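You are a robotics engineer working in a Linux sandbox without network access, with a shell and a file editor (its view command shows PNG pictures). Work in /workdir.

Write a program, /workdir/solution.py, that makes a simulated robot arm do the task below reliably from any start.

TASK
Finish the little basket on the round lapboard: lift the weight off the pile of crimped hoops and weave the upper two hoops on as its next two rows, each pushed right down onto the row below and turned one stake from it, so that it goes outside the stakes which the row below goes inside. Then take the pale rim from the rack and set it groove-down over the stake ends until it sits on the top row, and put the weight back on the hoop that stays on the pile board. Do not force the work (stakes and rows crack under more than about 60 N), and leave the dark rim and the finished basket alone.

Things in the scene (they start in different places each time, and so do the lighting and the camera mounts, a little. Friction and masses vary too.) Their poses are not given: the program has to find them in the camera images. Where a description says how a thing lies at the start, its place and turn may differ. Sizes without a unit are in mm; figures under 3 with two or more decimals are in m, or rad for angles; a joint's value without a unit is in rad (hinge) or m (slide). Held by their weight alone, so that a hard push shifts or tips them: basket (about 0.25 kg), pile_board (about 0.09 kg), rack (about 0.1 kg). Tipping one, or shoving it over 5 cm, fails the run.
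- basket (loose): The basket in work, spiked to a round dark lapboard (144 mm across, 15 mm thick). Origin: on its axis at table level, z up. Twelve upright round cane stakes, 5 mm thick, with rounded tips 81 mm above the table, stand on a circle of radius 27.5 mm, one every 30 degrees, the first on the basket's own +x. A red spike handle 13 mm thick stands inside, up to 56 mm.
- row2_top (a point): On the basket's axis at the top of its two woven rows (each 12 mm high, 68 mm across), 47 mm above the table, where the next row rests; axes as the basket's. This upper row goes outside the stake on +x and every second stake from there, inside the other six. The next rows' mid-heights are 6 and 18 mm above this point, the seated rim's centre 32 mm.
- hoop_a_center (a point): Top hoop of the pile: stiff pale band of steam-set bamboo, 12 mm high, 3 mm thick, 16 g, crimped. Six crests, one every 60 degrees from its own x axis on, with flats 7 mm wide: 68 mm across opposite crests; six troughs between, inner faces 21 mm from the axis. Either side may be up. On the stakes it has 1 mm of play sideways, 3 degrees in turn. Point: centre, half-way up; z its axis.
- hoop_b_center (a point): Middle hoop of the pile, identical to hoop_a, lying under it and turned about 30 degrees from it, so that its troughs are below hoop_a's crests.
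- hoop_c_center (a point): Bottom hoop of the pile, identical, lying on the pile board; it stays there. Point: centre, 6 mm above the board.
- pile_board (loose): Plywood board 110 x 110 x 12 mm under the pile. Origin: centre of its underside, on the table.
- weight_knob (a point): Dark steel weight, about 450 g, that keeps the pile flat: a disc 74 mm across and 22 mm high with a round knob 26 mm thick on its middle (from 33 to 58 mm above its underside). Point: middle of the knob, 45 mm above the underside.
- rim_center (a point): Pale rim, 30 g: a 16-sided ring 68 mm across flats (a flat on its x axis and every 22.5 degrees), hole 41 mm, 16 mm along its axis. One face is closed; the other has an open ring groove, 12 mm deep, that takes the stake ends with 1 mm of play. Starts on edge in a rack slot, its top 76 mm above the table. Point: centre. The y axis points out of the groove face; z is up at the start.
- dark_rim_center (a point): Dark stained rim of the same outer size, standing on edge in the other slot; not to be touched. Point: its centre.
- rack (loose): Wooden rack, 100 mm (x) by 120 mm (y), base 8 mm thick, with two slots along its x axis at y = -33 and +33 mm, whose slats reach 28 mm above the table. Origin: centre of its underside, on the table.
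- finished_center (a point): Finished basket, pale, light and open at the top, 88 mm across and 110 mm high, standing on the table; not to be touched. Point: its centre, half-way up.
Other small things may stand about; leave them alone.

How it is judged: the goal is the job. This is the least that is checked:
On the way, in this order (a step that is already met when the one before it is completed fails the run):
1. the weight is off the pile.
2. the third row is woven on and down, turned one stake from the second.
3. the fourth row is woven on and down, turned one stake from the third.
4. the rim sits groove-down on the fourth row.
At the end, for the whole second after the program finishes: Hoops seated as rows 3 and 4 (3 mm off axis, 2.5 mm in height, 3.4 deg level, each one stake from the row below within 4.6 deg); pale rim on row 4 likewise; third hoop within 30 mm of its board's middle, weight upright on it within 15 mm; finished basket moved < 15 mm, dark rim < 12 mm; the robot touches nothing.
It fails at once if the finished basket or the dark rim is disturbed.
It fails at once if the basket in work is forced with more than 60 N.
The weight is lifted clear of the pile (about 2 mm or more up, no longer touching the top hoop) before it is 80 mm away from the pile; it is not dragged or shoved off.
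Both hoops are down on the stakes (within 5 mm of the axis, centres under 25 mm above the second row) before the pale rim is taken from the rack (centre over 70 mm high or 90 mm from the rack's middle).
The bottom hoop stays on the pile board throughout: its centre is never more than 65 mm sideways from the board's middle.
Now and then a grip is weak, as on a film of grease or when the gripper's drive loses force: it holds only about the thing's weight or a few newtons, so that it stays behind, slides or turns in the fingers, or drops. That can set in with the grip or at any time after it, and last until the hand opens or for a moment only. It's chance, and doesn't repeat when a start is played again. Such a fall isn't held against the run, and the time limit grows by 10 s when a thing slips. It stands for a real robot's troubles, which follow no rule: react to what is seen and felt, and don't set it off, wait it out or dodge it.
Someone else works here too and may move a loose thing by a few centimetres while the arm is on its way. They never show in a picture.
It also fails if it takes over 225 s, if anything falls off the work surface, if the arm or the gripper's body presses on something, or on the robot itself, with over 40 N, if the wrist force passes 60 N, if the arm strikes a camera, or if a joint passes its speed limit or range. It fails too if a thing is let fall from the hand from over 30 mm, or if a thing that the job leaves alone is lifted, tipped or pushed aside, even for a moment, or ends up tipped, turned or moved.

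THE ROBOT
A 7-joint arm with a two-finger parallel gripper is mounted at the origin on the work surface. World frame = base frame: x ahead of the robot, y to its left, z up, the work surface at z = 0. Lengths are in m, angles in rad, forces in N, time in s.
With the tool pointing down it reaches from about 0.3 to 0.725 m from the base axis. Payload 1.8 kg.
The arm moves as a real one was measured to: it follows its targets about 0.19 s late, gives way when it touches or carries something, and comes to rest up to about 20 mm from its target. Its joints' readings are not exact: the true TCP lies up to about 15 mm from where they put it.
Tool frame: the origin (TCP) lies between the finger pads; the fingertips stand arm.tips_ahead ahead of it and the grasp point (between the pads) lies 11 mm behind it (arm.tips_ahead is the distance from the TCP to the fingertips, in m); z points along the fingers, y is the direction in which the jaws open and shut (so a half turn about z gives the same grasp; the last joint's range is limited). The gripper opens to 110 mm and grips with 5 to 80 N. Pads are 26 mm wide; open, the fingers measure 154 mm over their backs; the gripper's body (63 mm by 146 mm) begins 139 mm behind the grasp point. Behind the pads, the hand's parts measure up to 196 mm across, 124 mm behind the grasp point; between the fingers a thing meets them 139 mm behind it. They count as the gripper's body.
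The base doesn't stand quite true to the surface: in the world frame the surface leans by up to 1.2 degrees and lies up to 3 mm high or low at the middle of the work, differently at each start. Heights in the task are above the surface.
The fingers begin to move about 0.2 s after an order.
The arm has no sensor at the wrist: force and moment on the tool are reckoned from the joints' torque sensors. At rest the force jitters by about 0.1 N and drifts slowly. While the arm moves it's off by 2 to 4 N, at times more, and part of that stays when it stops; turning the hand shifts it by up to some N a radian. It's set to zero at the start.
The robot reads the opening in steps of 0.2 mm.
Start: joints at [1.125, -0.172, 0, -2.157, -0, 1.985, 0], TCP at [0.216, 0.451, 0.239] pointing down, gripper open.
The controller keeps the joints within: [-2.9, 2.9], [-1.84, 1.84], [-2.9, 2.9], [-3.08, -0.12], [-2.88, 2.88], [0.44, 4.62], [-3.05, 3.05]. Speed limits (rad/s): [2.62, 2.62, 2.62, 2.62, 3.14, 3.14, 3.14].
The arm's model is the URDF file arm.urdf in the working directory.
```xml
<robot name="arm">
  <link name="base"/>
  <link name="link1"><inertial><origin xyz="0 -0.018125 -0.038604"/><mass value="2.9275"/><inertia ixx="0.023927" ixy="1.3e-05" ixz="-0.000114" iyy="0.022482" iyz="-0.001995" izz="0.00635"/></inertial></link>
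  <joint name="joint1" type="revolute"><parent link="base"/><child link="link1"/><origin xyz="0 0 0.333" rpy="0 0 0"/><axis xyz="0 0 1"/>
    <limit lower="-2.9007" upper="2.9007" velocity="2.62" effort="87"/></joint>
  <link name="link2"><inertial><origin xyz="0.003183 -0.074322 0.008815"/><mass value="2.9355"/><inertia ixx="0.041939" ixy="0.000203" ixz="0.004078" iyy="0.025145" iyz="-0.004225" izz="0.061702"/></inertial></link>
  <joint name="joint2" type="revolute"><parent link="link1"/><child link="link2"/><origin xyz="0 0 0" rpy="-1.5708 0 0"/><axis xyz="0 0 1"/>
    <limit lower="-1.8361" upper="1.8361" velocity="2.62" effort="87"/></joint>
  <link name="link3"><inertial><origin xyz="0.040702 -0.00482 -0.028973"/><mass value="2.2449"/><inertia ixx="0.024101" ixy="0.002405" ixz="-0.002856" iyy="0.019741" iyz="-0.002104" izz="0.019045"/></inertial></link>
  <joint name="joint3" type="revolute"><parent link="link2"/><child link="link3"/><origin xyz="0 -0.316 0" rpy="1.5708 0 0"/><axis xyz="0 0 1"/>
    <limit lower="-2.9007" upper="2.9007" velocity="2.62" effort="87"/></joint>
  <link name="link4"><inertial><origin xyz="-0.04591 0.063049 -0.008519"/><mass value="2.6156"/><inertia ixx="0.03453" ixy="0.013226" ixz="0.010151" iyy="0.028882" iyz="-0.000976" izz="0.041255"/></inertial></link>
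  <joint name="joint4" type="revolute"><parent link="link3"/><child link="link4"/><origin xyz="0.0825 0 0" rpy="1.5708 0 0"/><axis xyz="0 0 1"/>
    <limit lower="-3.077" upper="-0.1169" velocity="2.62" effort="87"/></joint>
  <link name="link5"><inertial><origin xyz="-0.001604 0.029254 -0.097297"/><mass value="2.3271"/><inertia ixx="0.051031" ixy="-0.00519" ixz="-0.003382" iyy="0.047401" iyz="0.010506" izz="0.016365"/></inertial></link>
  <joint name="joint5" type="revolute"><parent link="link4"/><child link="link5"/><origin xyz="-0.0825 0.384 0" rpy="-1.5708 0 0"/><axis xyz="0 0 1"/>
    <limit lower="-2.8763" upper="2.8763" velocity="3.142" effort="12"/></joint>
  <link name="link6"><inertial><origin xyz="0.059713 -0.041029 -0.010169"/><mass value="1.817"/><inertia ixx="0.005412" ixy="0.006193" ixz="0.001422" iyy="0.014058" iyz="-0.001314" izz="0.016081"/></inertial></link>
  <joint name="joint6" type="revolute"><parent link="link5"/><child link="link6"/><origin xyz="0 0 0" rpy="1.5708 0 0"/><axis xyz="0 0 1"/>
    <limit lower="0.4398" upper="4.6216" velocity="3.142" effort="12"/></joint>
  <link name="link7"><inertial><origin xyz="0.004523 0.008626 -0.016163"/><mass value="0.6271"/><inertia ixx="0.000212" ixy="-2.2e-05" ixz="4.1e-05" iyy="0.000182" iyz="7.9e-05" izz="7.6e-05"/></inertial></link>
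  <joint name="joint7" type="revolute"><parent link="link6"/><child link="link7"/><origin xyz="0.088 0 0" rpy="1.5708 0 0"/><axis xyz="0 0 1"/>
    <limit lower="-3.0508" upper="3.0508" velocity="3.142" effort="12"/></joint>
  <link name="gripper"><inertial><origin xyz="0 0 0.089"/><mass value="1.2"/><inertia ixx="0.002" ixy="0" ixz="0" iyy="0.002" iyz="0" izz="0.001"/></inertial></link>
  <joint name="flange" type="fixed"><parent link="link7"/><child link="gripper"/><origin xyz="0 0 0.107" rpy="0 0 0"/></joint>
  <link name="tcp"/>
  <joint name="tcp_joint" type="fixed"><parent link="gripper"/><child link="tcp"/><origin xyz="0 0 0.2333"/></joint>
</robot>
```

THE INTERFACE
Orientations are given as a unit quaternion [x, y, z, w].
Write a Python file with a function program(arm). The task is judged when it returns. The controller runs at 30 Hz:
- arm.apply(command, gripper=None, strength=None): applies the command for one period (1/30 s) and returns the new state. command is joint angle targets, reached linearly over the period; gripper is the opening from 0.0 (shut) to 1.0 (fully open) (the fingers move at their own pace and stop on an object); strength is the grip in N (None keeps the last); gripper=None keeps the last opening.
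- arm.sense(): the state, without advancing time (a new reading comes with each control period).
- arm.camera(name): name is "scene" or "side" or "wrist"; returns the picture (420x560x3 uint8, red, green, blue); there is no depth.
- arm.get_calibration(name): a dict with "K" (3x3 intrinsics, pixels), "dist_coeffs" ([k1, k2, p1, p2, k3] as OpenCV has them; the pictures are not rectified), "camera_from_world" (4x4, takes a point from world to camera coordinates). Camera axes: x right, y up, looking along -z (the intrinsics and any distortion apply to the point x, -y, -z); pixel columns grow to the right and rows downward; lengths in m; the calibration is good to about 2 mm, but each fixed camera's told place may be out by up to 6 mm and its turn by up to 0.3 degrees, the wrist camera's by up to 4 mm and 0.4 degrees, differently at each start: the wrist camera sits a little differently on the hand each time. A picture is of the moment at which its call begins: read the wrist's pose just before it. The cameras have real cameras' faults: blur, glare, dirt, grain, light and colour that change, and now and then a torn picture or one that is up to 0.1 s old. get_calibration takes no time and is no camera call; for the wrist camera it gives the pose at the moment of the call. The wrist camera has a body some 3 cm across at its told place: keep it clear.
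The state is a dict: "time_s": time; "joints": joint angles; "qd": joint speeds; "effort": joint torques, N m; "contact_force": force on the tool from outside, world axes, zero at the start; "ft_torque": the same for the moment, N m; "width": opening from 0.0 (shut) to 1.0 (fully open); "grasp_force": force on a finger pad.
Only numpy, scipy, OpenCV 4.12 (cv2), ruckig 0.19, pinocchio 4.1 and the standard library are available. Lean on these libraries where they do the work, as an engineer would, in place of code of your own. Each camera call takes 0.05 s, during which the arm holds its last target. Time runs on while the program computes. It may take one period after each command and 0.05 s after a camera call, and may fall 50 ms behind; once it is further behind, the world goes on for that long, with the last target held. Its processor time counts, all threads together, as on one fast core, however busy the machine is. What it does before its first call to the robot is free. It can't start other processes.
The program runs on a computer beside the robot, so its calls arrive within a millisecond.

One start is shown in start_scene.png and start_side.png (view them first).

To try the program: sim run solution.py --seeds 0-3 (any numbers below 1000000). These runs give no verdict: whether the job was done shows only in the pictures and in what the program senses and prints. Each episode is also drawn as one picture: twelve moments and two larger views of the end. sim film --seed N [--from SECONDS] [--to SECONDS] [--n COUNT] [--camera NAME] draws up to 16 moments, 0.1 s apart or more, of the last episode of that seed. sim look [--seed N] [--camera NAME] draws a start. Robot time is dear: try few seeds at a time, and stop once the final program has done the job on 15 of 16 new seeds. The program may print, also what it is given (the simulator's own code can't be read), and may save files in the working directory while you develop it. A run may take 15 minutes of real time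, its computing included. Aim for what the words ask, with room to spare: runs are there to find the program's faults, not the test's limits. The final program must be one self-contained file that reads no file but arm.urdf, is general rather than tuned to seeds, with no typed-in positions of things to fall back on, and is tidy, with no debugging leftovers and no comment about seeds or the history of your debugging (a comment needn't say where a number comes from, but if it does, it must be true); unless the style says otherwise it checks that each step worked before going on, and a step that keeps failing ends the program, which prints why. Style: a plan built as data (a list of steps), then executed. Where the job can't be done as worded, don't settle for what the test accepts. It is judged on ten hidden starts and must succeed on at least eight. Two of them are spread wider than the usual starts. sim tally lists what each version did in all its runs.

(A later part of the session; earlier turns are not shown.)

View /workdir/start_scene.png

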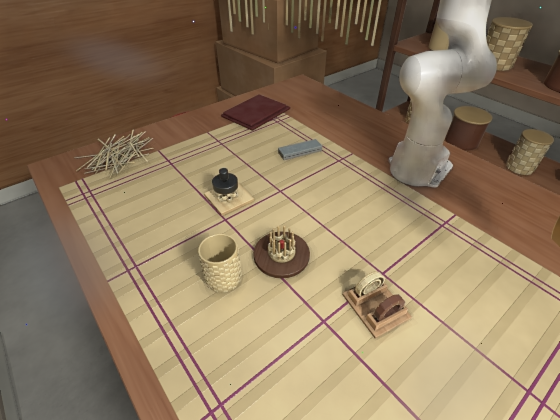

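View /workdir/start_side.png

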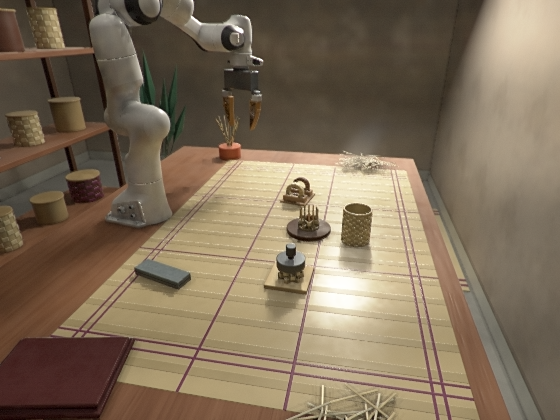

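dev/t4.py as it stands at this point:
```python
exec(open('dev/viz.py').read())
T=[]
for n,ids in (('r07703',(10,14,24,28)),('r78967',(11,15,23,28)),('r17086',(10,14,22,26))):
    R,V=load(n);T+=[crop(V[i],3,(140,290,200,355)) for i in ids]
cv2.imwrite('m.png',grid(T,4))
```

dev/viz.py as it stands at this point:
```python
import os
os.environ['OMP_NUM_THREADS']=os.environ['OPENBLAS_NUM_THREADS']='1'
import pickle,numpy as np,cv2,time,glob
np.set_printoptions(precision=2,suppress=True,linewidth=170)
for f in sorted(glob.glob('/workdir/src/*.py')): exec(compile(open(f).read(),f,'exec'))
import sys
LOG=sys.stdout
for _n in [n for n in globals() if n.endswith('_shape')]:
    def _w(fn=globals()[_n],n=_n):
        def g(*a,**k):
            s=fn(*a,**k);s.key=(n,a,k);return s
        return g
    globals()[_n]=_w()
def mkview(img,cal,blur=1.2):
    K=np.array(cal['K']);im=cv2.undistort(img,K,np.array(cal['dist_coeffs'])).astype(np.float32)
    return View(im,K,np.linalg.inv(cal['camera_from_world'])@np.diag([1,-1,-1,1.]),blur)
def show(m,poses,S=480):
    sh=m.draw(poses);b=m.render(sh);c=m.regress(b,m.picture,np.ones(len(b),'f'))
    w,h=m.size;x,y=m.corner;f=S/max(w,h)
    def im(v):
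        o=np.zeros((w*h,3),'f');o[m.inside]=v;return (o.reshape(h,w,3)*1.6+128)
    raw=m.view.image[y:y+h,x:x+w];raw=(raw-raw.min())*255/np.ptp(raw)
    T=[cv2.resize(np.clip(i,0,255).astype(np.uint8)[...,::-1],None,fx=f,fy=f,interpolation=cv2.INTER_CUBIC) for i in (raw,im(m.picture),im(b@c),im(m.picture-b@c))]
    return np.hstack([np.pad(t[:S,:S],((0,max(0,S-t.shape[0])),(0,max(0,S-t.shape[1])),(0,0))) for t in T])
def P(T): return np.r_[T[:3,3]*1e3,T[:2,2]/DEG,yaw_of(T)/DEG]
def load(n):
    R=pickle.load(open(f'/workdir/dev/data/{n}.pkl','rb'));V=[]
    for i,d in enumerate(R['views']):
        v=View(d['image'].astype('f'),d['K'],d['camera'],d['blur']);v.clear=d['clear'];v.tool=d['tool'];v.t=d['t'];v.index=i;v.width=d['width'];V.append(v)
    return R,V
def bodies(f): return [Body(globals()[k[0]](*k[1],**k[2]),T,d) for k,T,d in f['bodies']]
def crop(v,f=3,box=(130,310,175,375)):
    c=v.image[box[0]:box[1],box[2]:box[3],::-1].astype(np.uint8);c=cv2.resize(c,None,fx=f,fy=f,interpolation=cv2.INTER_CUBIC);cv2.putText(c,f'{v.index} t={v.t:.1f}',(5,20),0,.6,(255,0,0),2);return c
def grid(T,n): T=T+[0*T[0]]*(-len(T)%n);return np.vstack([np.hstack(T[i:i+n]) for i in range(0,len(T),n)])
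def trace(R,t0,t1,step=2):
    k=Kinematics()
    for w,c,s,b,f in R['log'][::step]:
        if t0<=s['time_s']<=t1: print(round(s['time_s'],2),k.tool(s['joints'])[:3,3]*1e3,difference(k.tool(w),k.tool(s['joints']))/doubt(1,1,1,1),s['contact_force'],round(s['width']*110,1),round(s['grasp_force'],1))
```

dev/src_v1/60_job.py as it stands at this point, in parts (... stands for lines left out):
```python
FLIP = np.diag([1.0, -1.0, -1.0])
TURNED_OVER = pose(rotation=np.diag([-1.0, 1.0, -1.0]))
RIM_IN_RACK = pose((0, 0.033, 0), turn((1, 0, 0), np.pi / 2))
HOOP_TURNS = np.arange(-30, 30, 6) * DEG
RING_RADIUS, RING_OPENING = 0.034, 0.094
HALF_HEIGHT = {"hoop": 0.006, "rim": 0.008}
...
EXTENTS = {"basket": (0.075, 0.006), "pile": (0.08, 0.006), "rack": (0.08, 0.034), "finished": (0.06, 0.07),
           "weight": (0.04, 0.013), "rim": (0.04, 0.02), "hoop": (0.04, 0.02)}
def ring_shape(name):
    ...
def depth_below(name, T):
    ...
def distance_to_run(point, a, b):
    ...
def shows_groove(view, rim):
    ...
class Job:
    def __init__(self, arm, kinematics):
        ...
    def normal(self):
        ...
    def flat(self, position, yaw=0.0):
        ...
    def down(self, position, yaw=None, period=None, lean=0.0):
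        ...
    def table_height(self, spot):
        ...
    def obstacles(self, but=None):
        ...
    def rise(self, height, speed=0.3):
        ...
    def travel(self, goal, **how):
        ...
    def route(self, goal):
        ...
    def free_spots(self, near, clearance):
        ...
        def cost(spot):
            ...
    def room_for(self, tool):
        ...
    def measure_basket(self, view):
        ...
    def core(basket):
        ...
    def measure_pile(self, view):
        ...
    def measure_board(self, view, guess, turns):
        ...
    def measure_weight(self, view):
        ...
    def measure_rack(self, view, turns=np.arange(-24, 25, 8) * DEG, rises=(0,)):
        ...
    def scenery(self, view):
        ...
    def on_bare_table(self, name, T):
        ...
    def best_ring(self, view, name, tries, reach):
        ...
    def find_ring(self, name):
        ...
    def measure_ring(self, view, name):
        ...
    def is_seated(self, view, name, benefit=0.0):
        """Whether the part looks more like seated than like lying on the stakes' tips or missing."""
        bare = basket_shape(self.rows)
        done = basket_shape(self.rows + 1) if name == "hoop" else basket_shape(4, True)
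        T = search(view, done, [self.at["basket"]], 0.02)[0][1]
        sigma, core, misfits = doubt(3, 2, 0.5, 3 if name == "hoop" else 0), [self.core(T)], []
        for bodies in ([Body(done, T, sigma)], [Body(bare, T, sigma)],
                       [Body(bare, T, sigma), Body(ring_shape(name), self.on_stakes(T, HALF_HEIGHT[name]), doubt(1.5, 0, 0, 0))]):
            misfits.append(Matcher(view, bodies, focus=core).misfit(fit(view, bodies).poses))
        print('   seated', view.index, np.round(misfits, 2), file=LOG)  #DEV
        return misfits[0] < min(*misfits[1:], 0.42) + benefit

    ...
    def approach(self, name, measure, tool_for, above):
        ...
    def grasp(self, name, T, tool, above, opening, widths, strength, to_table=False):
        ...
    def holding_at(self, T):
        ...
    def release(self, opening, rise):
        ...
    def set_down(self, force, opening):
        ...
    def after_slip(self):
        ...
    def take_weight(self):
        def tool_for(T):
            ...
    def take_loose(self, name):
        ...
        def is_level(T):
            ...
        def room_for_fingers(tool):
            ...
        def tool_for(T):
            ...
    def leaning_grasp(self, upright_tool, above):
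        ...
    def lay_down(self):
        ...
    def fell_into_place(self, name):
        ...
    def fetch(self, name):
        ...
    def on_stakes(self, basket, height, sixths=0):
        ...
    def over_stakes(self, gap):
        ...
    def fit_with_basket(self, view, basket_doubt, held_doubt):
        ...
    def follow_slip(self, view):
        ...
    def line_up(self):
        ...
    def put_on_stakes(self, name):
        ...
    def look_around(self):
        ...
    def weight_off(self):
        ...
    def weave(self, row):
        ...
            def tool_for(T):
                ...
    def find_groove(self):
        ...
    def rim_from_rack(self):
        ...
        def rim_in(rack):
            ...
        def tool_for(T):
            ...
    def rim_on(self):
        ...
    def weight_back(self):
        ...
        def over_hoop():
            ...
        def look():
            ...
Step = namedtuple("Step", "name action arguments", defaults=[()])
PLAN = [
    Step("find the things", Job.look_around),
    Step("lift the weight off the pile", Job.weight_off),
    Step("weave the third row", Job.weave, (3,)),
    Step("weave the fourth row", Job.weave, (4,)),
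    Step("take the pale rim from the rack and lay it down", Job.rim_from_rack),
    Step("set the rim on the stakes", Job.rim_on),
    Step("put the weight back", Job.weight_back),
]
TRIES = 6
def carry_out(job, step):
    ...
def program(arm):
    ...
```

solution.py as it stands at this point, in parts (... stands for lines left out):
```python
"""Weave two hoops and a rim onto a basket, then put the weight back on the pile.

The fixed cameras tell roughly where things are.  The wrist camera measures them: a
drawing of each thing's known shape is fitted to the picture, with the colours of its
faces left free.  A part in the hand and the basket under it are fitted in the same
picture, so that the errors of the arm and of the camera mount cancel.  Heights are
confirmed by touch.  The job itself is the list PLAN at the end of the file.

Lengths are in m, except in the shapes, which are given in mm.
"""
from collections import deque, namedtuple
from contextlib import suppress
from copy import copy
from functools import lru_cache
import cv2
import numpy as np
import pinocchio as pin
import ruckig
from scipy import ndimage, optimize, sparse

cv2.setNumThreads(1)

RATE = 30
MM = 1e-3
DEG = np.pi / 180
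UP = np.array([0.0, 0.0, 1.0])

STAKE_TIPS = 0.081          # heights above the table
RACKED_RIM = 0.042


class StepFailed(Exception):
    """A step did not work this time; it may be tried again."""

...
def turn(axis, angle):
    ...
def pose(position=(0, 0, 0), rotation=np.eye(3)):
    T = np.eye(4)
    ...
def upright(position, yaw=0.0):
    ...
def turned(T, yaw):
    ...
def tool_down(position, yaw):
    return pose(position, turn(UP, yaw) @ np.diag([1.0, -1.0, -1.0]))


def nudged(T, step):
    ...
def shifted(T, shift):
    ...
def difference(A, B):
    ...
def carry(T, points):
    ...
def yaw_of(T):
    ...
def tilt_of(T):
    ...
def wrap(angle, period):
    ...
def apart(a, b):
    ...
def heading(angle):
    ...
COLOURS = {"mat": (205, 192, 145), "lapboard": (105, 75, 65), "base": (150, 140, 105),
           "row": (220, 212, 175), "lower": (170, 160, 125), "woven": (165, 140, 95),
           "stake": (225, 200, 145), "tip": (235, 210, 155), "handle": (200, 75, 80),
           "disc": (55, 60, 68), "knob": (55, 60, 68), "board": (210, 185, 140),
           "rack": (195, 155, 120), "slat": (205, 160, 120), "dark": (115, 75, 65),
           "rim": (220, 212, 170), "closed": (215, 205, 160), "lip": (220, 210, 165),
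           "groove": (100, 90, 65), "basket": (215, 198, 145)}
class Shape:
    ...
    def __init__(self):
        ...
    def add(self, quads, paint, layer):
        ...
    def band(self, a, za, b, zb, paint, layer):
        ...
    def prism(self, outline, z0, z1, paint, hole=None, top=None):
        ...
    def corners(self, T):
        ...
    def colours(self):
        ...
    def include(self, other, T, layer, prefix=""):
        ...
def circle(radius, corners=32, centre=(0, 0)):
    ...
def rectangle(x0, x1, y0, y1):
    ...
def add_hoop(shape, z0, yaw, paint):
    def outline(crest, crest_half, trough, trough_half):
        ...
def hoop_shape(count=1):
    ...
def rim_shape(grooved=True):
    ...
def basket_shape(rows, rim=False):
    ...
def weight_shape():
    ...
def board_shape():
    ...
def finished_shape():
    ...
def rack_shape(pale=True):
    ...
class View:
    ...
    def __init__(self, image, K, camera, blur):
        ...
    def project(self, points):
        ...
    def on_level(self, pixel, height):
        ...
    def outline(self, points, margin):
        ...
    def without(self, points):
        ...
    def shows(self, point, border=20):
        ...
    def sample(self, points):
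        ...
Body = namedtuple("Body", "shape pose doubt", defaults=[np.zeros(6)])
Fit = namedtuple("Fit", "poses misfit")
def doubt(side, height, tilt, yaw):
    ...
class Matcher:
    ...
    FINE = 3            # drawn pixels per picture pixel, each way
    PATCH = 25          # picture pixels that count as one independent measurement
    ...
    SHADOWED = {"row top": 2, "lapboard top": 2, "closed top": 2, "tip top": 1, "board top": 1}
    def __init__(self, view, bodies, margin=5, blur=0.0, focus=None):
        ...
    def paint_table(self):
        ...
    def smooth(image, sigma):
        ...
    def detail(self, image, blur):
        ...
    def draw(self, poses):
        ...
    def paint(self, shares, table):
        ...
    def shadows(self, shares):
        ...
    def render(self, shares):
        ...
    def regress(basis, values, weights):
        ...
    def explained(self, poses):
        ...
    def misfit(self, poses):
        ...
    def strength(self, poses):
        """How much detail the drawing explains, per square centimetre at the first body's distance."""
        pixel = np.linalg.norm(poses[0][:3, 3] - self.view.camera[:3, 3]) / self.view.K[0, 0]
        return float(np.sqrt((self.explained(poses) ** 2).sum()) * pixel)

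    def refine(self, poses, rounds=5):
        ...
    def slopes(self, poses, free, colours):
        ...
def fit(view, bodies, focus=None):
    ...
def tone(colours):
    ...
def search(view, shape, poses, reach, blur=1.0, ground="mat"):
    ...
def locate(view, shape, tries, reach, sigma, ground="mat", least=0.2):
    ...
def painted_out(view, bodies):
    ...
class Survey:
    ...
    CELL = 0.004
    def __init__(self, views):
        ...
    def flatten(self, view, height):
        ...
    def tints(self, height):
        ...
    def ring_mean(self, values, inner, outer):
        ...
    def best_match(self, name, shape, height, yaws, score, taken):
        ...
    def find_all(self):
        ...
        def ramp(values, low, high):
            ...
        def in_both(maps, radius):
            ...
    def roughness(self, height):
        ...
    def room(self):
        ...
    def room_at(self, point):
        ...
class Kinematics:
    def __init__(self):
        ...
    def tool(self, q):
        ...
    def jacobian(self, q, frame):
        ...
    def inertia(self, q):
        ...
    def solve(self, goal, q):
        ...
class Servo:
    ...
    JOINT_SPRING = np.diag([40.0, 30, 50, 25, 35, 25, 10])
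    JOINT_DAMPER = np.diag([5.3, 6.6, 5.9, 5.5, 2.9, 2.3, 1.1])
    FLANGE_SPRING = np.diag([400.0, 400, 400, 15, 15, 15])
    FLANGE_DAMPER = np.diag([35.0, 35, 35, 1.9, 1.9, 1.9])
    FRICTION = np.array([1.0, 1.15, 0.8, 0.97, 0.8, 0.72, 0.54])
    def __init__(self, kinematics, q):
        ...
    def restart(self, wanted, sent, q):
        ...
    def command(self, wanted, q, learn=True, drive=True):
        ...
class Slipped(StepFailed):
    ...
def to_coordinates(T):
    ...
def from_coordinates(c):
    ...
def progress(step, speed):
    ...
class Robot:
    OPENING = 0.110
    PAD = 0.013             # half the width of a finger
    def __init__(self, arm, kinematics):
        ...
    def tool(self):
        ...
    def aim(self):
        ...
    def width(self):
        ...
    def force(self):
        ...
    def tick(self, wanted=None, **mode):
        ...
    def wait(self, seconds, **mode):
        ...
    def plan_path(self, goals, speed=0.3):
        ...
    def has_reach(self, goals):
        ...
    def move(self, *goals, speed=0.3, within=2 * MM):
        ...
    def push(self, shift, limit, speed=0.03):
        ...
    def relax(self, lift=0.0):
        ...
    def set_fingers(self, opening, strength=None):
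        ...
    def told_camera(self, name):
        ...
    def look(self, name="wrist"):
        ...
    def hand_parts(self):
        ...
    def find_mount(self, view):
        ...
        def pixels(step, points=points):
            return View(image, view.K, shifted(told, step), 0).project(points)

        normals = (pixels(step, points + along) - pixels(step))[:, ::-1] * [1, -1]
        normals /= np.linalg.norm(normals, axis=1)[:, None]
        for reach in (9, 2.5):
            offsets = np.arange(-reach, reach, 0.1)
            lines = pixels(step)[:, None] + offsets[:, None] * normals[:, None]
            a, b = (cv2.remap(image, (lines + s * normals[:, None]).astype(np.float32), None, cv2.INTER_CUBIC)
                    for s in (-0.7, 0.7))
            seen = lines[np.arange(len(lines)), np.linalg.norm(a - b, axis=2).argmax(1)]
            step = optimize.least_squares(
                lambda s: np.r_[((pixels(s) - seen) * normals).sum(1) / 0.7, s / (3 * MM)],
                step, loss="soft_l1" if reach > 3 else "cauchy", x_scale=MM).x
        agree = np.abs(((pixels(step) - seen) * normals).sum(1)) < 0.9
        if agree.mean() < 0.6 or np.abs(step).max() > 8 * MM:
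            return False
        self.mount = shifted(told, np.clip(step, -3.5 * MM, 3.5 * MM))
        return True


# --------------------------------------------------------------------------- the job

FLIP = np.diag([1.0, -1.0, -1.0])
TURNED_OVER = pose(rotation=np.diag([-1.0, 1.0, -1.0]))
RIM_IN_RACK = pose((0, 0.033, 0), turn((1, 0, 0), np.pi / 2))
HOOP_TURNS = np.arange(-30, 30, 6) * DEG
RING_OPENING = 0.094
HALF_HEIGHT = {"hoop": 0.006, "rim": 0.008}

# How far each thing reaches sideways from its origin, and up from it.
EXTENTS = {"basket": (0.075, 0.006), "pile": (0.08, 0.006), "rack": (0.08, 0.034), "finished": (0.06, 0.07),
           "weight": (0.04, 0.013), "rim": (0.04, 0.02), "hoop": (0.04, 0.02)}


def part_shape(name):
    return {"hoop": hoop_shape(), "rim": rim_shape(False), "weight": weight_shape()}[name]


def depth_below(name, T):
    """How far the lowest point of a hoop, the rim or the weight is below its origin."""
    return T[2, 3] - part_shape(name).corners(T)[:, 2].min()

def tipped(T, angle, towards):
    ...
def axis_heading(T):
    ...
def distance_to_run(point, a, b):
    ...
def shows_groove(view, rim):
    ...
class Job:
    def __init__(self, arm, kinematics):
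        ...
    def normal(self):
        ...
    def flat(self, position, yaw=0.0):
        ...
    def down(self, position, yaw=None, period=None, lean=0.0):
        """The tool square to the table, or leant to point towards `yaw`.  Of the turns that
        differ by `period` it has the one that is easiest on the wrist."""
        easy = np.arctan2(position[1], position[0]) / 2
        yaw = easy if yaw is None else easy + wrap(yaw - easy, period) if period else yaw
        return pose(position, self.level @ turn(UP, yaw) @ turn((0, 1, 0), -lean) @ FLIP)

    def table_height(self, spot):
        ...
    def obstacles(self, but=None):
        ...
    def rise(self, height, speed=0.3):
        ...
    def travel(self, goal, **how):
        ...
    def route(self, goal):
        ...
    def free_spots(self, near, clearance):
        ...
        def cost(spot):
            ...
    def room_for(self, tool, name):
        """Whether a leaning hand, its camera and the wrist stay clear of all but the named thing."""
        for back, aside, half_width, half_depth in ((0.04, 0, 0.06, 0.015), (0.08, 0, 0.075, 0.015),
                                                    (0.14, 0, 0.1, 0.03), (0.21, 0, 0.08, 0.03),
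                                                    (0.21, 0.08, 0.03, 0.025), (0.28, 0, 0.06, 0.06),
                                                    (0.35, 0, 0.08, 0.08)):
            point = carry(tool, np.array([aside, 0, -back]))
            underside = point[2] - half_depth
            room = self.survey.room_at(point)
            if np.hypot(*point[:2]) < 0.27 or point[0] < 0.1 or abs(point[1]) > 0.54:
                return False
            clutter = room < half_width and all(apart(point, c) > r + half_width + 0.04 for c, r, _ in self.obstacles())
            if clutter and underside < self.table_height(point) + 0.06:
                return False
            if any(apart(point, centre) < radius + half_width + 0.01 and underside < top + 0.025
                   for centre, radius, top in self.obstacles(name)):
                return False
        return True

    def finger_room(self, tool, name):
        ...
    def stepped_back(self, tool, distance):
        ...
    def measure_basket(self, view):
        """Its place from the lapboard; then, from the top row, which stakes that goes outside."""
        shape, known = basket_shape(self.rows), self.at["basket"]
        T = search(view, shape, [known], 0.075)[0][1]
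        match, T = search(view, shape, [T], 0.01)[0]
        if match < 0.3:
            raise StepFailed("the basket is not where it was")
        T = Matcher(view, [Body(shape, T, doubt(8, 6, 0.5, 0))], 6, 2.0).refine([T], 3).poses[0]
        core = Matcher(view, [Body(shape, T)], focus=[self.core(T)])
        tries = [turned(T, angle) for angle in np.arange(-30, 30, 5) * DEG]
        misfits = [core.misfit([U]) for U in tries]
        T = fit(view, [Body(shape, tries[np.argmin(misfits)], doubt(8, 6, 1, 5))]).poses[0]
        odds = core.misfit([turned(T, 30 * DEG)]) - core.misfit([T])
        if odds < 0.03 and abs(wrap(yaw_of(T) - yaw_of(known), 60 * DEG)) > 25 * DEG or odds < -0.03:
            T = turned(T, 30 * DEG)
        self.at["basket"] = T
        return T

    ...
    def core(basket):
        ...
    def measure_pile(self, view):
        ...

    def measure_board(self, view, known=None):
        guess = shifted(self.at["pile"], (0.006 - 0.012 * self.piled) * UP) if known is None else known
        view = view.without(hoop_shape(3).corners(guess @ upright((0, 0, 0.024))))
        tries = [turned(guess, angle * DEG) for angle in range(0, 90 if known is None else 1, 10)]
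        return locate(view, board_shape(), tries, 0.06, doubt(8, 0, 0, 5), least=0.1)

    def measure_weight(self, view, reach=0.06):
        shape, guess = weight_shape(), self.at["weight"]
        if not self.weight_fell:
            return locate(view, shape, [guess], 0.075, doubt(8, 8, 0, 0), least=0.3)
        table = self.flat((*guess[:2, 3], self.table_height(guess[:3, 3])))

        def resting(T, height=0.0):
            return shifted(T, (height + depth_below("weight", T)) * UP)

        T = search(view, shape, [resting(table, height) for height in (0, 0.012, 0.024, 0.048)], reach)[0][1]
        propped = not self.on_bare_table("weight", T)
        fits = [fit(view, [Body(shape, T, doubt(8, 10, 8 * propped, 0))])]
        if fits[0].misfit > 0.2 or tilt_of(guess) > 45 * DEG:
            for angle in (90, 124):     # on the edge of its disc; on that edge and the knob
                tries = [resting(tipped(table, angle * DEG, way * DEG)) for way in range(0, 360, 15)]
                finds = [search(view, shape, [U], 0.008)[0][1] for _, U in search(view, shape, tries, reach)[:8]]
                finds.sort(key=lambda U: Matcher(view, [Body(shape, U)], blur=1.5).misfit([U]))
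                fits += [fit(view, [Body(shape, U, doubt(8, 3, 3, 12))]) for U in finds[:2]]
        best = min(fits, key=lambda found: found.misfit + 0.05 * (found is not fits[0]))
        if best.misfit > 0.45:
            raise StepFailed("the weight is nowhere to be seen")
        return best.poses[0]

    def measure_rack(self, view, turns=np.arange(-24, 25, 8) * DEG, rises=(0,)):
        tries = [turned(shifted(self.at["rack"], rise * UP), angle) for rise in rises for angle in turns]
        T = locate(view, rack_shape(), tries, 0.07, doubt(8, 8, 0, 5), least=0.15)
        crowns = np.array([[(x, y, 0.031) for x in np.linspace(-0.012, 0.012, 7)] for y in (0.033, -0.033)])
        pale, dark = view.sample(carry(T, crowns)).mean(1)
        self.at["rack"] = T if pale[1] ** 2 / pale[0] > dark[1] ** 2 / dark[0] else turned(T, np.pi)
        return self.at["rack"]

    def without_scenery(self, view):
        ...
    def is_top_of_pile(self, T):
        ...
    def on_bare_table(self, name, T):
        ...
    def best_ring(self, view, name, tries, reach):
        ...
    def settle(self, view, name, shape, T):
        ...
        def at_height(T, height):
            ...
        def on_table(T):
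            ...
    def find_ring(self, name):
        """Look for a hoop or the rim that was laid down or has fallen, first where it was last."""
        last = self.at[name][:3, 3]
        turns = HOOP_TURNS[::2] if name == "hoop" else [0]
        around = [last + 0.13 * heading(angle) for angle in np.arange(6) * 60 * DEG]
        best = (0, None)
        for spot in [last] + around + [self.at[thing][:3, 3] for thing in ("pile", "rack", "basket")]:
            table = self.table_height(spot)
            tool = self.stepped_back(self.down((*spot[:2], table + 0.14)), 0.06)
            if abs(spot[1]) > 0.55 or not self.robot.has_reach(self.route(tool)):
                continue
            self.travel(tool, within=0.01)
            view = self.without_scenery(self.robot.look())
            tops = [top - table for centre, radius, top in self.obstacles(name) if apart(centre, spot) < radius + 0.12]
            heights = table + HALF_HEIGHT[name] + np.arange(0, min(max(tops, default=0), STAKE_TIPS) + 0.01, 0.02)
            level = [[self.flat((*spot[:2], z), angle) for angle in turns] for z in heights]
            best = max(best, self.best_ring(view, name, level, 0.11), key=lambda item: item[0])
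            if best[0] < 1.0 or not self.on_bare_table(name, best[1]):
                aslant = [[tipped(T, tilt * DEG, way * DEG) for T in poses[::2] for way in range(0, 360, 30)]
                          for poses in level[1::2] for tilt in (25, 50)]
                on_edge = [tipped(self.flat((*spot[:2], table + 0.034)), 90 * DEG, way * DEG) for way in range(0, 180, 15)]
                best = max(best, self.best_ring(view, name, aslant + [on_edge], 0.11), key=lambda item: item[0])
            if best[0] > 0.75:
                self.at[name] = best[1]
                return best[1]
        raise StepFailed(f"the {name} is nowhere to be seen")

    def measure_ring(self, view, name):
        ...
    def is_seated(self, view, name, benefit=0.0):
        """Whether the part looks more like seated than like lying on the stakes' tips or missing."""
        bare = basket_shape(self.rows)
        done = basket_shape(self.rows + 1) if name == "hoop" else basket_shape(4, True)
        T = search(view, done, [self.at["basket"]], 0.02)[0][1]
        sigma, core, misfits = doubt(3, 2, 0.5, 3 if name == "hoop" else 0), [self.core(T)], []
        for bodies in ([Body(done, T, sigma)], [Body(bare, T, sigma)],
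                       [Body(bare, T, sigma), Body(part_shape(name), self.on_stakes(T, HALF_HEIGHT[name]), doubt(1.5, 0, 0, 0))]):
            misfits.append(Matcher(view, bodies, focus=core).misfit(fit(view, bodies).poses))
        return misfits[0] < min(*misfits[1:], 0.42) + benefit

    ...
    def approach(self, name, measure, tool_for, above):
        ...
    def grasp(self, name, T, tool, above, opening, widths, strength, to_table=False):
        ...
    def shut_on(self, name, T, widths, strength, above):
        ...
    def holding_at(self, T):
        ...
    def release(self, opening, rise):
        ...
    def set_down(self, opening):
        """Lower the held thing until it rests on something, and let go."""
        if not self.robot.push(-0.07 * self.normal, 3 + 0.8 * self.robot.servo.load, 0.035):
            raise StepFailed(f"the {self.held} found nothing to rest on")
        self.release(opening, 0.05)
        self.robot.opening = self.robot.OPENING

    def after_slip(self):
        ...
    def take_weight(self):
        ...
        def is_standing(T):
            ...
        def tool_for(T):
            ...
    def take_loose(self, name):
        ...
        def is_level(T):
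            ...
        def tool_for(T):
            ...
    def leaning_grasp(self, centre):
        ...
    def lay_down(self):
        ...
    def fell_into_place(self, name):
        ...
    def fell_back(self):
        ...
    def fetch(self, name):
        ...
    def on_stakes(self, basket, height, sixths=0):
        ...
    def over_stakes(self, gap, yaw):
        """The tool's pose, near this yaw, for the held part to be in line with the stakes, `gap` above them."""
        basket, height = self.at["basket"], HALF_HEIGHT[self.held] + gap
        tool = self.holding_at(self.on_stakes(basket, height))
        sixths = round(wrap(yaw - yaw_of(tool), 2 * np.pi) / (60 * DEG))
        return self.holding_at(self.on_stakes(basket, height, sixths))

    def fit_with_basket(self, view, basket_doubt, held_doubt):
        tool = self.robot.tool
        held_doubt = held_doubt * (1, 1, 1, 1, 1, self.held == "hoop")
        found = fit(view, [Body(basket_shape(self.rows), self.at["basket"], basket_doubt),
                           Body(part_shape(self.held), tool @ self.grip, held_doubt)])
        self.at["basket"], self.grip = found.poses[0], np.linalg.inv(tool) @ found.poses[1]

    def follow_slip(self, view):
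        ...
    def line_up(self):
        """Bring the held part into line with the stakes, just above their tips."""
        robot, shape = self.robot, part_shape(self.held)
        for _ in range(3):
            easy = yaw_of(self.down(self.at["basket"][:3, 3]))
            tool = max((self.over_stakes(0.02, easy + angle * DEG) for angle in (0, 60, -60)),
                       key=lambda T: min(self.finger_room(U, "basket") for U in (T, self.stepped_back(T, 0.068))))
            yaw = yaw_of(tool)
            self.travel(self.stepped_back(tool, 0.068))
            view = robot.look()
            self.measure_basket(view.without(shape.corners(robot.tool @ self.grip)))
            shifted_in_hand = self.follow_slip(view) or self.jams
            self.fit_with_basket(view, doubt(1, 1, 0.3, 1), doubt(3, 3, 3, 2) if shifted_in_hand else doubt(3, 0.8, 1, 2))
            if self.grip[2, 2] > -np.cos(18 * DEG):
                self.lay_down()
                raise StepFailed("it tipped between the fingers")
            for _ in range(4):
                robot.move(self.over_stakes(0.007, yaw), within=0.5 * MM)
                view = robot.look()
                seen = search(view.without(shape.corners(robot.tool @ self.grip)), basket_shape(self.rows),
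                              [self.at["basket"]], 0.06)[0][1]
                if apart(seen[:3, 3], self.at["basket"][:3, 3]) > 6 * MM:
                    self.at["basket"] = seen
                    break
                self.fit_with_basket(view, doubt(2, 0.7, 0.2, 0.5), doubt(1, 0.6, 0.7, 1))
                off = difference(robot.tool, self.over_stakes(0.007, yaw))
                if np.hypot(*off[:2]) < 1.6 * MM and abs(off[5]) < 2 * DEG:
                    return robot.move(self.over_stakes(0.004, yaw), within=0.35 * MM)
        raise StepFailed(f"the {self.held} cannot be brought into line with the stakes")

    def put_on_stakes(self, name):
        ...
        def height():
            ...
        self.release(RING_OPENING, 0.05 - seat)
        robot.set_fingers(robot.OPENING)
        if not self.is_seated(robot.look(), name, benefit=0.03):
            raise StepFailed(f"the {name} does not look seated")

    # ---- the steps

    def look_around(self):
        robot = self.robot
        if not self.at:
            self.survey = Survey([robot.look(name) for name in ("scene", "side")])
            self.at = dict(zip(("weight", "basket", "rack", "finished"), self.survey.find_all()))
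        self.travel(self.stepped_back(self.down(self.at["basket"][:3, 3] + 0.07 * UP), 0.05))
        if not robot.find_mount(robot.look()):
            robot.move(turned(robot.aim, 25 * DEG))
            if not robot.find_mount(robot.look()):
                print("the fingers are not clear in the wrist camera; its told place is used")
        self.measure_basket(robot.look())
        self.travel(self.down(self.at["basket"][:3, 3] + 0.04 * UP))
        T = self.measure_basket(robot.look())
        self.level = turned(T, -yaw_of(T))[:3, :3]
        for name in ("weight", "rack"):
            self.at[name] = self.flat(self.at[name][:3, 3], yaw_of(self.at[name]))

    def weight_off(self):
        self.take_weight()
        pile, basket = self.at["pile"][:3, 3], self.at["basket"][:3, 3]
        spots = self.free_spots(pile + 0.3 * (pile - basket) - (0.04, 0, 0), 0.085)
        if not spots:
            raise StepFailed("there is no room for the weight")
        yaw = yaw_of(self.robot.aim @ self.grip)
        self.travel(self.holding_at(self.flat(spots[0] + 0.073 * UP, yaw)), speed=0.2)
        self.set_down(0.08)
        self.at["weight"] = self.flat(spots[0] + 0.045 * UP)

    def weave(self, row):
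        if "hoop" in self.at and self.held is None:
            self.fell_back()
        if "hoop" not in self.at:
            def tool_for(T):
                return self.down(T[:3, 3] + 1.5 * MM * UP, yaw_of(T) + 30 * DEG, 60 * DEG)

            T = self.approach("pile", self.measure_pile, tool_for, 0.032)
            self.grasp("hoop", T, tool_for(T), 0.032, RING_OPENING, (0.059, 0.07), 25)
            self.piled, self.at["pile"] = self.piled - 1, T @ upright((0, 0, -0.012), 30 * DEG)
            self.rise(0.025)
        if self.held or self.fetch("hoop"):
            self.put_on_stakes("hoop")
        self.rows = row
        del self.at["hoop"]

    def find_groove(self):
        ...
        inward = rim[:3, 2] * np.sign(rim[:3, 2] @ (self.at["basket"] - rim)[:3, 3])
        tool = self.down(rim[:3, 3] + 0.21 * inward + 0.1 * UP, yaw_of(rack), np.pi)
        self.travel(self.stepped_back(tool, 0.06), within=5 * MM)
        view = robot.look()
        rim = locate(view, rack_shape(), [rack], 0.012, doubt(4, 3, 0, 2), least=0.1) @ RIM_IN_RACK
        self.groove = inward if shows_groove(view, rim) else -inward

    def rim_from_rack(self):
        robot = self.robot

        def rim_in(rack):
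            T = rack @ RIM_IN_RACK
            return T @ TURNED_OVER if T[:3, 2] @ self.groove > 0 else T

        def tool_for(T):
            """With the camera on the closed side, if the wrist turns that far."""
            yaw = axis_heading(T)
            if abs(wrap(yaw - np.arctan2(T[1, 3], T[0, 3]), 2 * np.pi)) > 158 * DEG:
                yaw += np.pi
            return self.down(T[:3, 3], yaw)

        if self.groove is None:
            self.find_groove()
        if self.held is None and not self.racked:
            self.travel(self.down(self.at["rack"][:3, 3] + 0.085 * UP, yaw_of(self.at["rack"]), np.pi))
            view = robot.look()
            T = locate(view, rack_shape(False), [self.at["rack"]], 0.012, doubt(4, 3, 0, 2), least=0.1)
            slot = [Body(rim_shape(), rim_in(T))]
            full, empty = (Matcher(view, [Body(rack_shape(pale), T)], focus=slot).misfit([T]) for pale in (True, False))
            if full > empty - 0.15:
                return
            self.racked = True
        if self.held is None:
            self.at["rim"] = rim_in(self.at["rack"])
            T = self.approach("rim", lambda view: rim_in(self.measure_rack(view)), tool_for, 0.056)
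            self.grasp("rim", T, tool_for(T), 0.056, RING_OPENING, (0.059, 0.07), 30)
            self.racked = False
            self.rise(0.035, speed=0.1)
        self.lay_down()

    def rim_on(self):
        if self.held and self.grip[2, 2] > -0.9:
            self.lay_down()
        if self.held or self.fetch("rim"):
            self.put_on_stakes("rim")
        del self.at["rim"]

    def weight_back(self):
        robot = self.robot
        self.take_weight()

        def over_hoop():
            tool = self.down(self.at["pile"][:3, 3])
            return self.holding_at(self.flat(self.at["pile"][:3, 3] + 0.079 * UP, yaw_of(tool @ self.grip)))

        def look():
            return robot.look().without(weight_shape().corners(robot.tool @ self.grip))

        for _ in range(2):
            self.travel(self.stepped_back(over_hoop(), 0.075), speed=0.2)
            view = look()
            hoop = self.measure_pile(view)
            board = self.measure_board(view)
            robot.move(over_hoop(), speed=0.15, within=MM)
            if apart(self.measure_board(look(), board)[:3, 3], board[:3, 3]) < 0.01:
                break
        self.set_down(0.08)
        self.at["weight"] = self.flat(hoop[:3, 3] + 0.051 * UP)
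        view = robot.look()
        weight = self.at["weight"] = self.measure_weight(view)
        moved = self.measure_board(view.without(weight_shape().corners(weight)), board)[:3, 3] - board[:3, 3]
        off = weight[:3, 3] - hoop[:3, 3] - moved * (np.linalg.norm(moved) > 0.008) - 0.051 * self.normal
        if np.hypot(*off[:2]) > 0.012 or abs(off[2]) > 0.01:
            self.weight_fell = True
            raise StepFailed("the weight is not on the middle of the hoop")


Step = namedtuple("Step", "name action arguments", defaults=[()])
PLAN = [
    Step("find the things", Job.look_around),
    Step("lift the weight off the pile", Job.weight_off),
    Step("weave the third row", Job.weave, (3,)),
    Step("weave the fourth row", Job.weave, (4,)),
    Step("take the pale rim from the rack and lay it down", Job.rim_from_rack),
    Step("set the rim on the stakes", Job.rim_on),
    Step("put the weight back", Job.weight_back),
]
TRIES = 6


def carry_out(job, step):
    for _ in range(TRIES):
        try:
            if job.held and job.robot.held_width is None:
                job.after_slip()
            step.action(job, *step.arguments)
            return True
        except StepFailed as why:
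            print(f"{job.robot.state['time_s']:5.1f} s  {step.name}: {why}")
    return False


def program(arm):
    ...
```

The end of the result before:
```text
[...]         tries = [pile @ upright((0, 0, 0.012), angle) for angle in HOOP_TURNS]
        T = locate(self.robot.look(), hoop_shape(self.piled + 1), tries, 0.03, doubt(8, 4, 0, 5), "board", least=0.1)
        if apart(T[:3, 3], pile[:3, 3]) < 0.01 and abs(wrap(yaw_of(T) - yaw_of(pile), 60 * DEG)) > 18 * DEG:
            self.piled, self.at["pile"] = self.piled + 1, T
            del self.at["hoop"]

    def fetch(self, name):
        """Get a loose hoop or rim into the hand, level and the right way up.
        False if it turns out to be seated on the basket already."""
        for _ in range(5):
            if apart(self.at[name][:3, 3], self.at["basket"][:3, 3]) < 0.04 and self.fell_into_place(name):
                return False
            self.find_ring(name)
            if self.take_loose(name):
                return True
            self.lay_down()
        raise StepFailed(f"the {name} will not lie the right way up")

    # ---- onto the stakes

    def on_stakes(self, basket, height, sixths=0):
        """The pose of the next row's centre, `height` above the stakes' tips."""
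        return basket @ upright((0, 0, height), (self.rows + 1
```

```bash
cd /workdir; cat > dev/t12.py <<'E'
exec(open('dev/viz.py').read())
k=Kinematics()
for n in 'r72519 r52064 r30306 r17086 r78967 r07703 r49568'.split():
    R=pickle.load(open(f'dev/data/{n}.pkl','rb'));L=R['log']
    z=np.array([k.tool(l[0])[2,3] for l in L]);za=np.array([k.tool(l[2]['joints'])[2,3] for l in L]);F=np.array([l[2]['contact_force'][2] for l in L])
    fr=np.r_[False,[(a[3]==b[3]).all() for a,b in zip(L,L[1:])]]&np.r_[False,np.diff(z)<-1e-7]
    lab,m=ndimage.label(fr);out=[]
    for i in range(1,m+1):
        ix=np.flatnonzero(lab==i)
        if len(ix)<15:continue
        f=F[ix];base=f[6:8].mean();r=np.minimum(f[1:],f[:-1])-base;v=-np.gradient(za)[ix][1:]*30
        top=v.max();last=np.flatnonzero(v>.7*top)[-1]
        out.append('%.1f/%.1f'%(r[8:max(last-1,9)].max(),r.max()))
    print(n,*out)
E
python dev/t12.py
```

```text
r72519 -0.1/0.1 0.2/0.2 1.1/7.1 0.1/0.1 0.3/9.5 0.6/8.2 0.3/0.3 0.1/8.2 0.9/0.9 0.8/0.8 0.3/0.3 0.8/4.3 0.1/8.6 0.2/0.2 1.3/6.6
r52064 0.8/0.8 0.4/6.9 0.7/1.1 -0.1/6.2 1.1/8.3 0.3/0.3 1.9/8.2 1.5/1.5 0.7/4.6 1.3/7.7 1.4/7.5 -0.0/8.5 0.4/0.4 0.5/8.9
r30306 0.4/0.4 1.4/7.1 0.4/0.4 0.2/8.0 0.1/0.1 0.7/0.7 0.4/8.2 -0.1/0.1 0.1/3.8 0.3/8.1 0.8/0.8 1.4/1.4 0.1/6.8
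r17086 0.6/0.6 0.6/8.7 0.1/0.1 0.5/8.3 0.4/0.4 1.2/8.2 0.9/0.9 0.2/3.5 0.9/5.5 1.1/3.5 1.3/4.5 0.7/3.9 0.1/8.1 1.2/1.2 0.9/6.6
r78967 0.1/0.1 0.0/7.7 0.1/0.1 1.8/8.6 0.2/0.2 0.5/8.2 0.7/0.7 1.2/3.7 0.9/4.4 0.4/3.5 0.4/8.4 0.9/0.9 1.6/6.8
r07703 0.4/0.4 1.0/7.4 0.1/0.1 0.5/0.5 0.2/8.1 0.9/0.9 0.3/0.3 1.6/4.8 -0.2/8.4 0.3/0.3 1.0/6.9
r49568 0.0/0.0 1.5/6.9 0.5/0.6 0.2/0.2 1.4/8.2 0.3/0.4 0.2/0.2 0.7/8.2 -0.2/0.1 0.2/0.2 0.7/4.2 0.2/4.3 0.2/8.2 -0.1/0.0 0.2/7.1
```

```bash
cd /workdir; python - <<'E'
p='src/60_job.py';s=open(p).read()
def rep(a,b,n=1):
    global s
    assert s.count(a)==n,(a,s.count(a));s=s.replace(a,b)
def between(a,b,new):
    global s
    i=s.index(a);j=s.index(b,i);s=s[:i]+new+s[j:]
rep('3 + 0.8 * self.robot.servo.load','3.5 + 0.7 * self.robot.servo.load')
rep('''                on_edge = [tipped(self.flat((*spot[:2], table + 0.034)), 90 * DEG, way * DEG) for way in range(0, 180, 15)]
''','''                centre = self.flat((*spot[:2], table + 0.034))
                on_edge = [tipped(centre, 90 * DEG, way * DEG) for way in range(0, 180, 15)]
''')
between('        bare = basket_shape(self.rows)\n        done','        print(\'   seated','''        shape = basket_shape(self.rows + 1) if name == "hoop" else basket_shape(4, True)
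        T = search(view, shape, [self.at["basket"]], 0.02)[0][1]
        seated = Body(shape, T, doubt(3, 2, 0.5, 3 if name == "hoop" else 0))
        bare = seated._replace(shape=basket_shape(self.rows))
        perched = Body(part_shape(name), self.on_stakes(T, HALF_HEIGHT[name]), doubt(1.5, 0, 0, 0))
        misfits = [Matcher(view, bodies, focus=[self.core(T)]).misfit(fit(view, bodies).poses)
                   for bodies in ([seated], [bare], [bare, perched])]
''')
rep('''            self.fit_with_basket(view, doubt(1, 1, 0.3, 1), doubt(3, 3, 3, 2) if shifted_in_hand else doubt(3, 0.8, 1, 2))
''','''            self.fit_with_basket(view, doubt(1, 1, 0.3, 1), doubt(3, 3, 3, 2) if unsure else doubt(3, 0.8, 1, 2))
''')
rep('shifted_in_hand = ','unsure = ')
rep('FLIP = np.diag([1.0, -1.0, -1.0])\n','')
rep('''        for back, aside, half_width, half_depth in ((0.04, 0, 0.06, 0.015), (0.08, 0, 0.075, 0.015),
                                                    (0.14, 0, 0.1, 0.03), (0.21, 0, 0.08, 0.03),
                                                    (0.21, 0.08, 0.03, 0.025), (0.28, 0, 0.06, 0.06),
                                                    (0.35, 0, 0.08, 0.08)):
''','''        for back, aside, half_width, half_depth in HAND:
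''')
rep('''"weight": (0.04, 0.013), "rim": (0.04, 0.02), "hoop": (0.04, 0.02)}
''','''"weight": (0.04, 0.013), "rim": (0.04, 0.02), "hoop": (0.04, 0.02)}

# The fingers, gripper, camera and wrist as lumps: behind the TCP, along the tool's x, half width, half depth.
HAND = [(0.04, 0, 0.06, 0.015), (0.08, 0, 0.075, 0.015), (0.14, 0, 0.1, 0.03), (0.21, 0, 0.08, 0.03),
        (0.21, 0.08, 0.03, 0.025), (0.28, 0, 0.06, 0.06), (0.35, 0, 0.08, 0.08)]
''')
rep("        yaw = easy if yaw is None else easy + wrap(yaw - easy, period) if period else yaw\n","""        if yaw is None:
            yaw = easy
        elif period:
            yaw = easy + wrap(yaw - easy, period)
""")
rep("if odds < 0.03 and abs(wrap(yaw_of(T) - yaw_of(known), 60 * DEG)) > 25 * DEG or odds < -0.03:","if odds < -0.03 or (odds < 0.03 and abs(wrap(yaw_of(T) - yaw_of(known), 60 * DEG)) > 25 * DEG):")
rep('''    def measure_weight(self, view, reach=0.06):
''','''    def measure_weight(self, view, reach=0.06):
        """After a fall it may stand on something else, or lie on its side."""
''')
rep('''    def measure_rack(self, view, turns=np.arange(-24, 25, 8) * DEG, rises=(0,)):
''','''    def measure_rack(self, view, turns=np.arange(-24, 25, 8) * DEG, rises=(0,)):
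        """Its pose, turned so that the brighter of the two rims is on +y."""
''')
rep('''    def fit_with_basket(self, view, basket_doubt, held_doubt):
''','''    def fit_with_basket(self, view, basket_doubt, held_doubt):
        """Measure the basket and the held part in one picture."""
''')
rep('''    def look_around(self):
''','''    def look_around(self):
        """Survey the table, place the wrist camera, and take the table's lean from the basket."""
''')
rep('''    def weight_off(self):
''','''    def weight_off(self):
        """Lift the weight clear of the pile and stand it on a bare place nearby."""
''')
rep('''    def weave(self, row):
''','''    def weave(self, row):
        """Take the top hoop by two crests, or find it again if it was lost, and seat it as this row."""
''')
rep('''    def rim_from_rack(self):
''','''    def rim_from_rack(self):
        """Lift the pale rim out of its slot and lay it groove-down on the table."""
''')
rep('''    def rim_on(self):
''','''    def rim_on(self):
        """Take the rim from above and seat it on the top row."""
''')
rep('''    def weight_back(self):
''','''    def weight_back(self):
        """Stand the weight on the last hoop.  The weight hides it, so the board shows whether it has moved."""
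''')
rep('''def carry_out(job, step):
''','''def carry_out(job, step):
    """Each action checks its own work and can be taken up again from where it failed."""
''')
open(p,'w').write(s)
p='src/10_head.py';s=open(p).read()
rep("np.diag([1.0, -1.0, -1.0]))","FLIP)")
rep("UP = np.array([0.0, 0.0, 1.0])\n","UP = np.array([0.0, 0.0, 1.0])\nFLIP = np.diag([1.0, -1.0, -1.0])\n")
rep("confirmed by touch.  The job itself is the list PLAN at the end of the file.","confirmed by touch, and what slips from the fingers is looked for and picked up again.\nThe job itself is the list PLAN at the end of the file.")
open(p,'w').write(s)
p='src/30_vision.py';s=open(p).read()
rep("How much detail the drawing explains, per square centimetre at the first body's distance.","How much detail the drawing explains, whatever the first body's distance.")
open(p,'w').write(s)
E
cat src/*.py | grep -v '#DEV' > solution.py; awk 'length>120{print FILENAME":"FNR": "length}' solution.py; cat dev/p0.py dev/t2.py
```

```text
import numpy as np, pickle, time, os
def program(arm):
    d={'s':arm.sense(),'tips':arm.tips_ahead}
    for c in ('scene','side','wrist'):
        d[c]=(arm.get_calibration(c),[arm.camera(c) for _ in range(2)])
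    n=len([f for f in os.listdir('dev/data') if f.startswith('start')])
    name='dev/data/start_%d.pkl'%(int(d['scene'][1][0].sum())%100000)
    pickle.dump(d,open(name,'wb'))
    print(name,arm.tips_ahead,[a for a in dir(arm) if a[0]!='_'])
exec(open('dev/viz.py').read())
import sys
tiles=[]
os_=search
def search(*a):
    r=os_(*a);L.append(r[0][0]);return r
for s in range(int(sys.argv[1]),int(sys.argv[2])):
    d=pickle.load(open(f'dev/data/s{s}.pkl','rb'));L=[]
    t=time.time();S=Survey([mkview(np.mean(d[c][1],0).astype(np.uint8),d[c][0],.7) for c in ('scene','side')])
    r=S.find_all();room=S.room();print(s,np.array([T[:2,3] for T in r]).ravel(),round(yaw_of(r[2])/DEG),round(time.time()-t,2),(np.array(L)*100).astype(int).reshape(-1,2).sum(1))
    im=S.flatten(S.views[0],.01).astype(np.uint8)[...,::-1].copy()
    for T,c in zip(r,[(255,255,0),(0,0,255),(0,255,0),(255,255,255)]): p=T[:2,3];cv2.circle(im,(int((p[0]-.16)/.004),int((p[1]+.56)/.004)),12,c)
    tiles.append(cv2.resize(im[::-1],None,fx=1.2,fy=1.2))
tiles+=[0*tiles[0]]*8
cv2.imwrite('m.png',np.vstack([np.hstack(tiles[i:i+8]) for i in range(0,len(tiles)-8,8)]))
```

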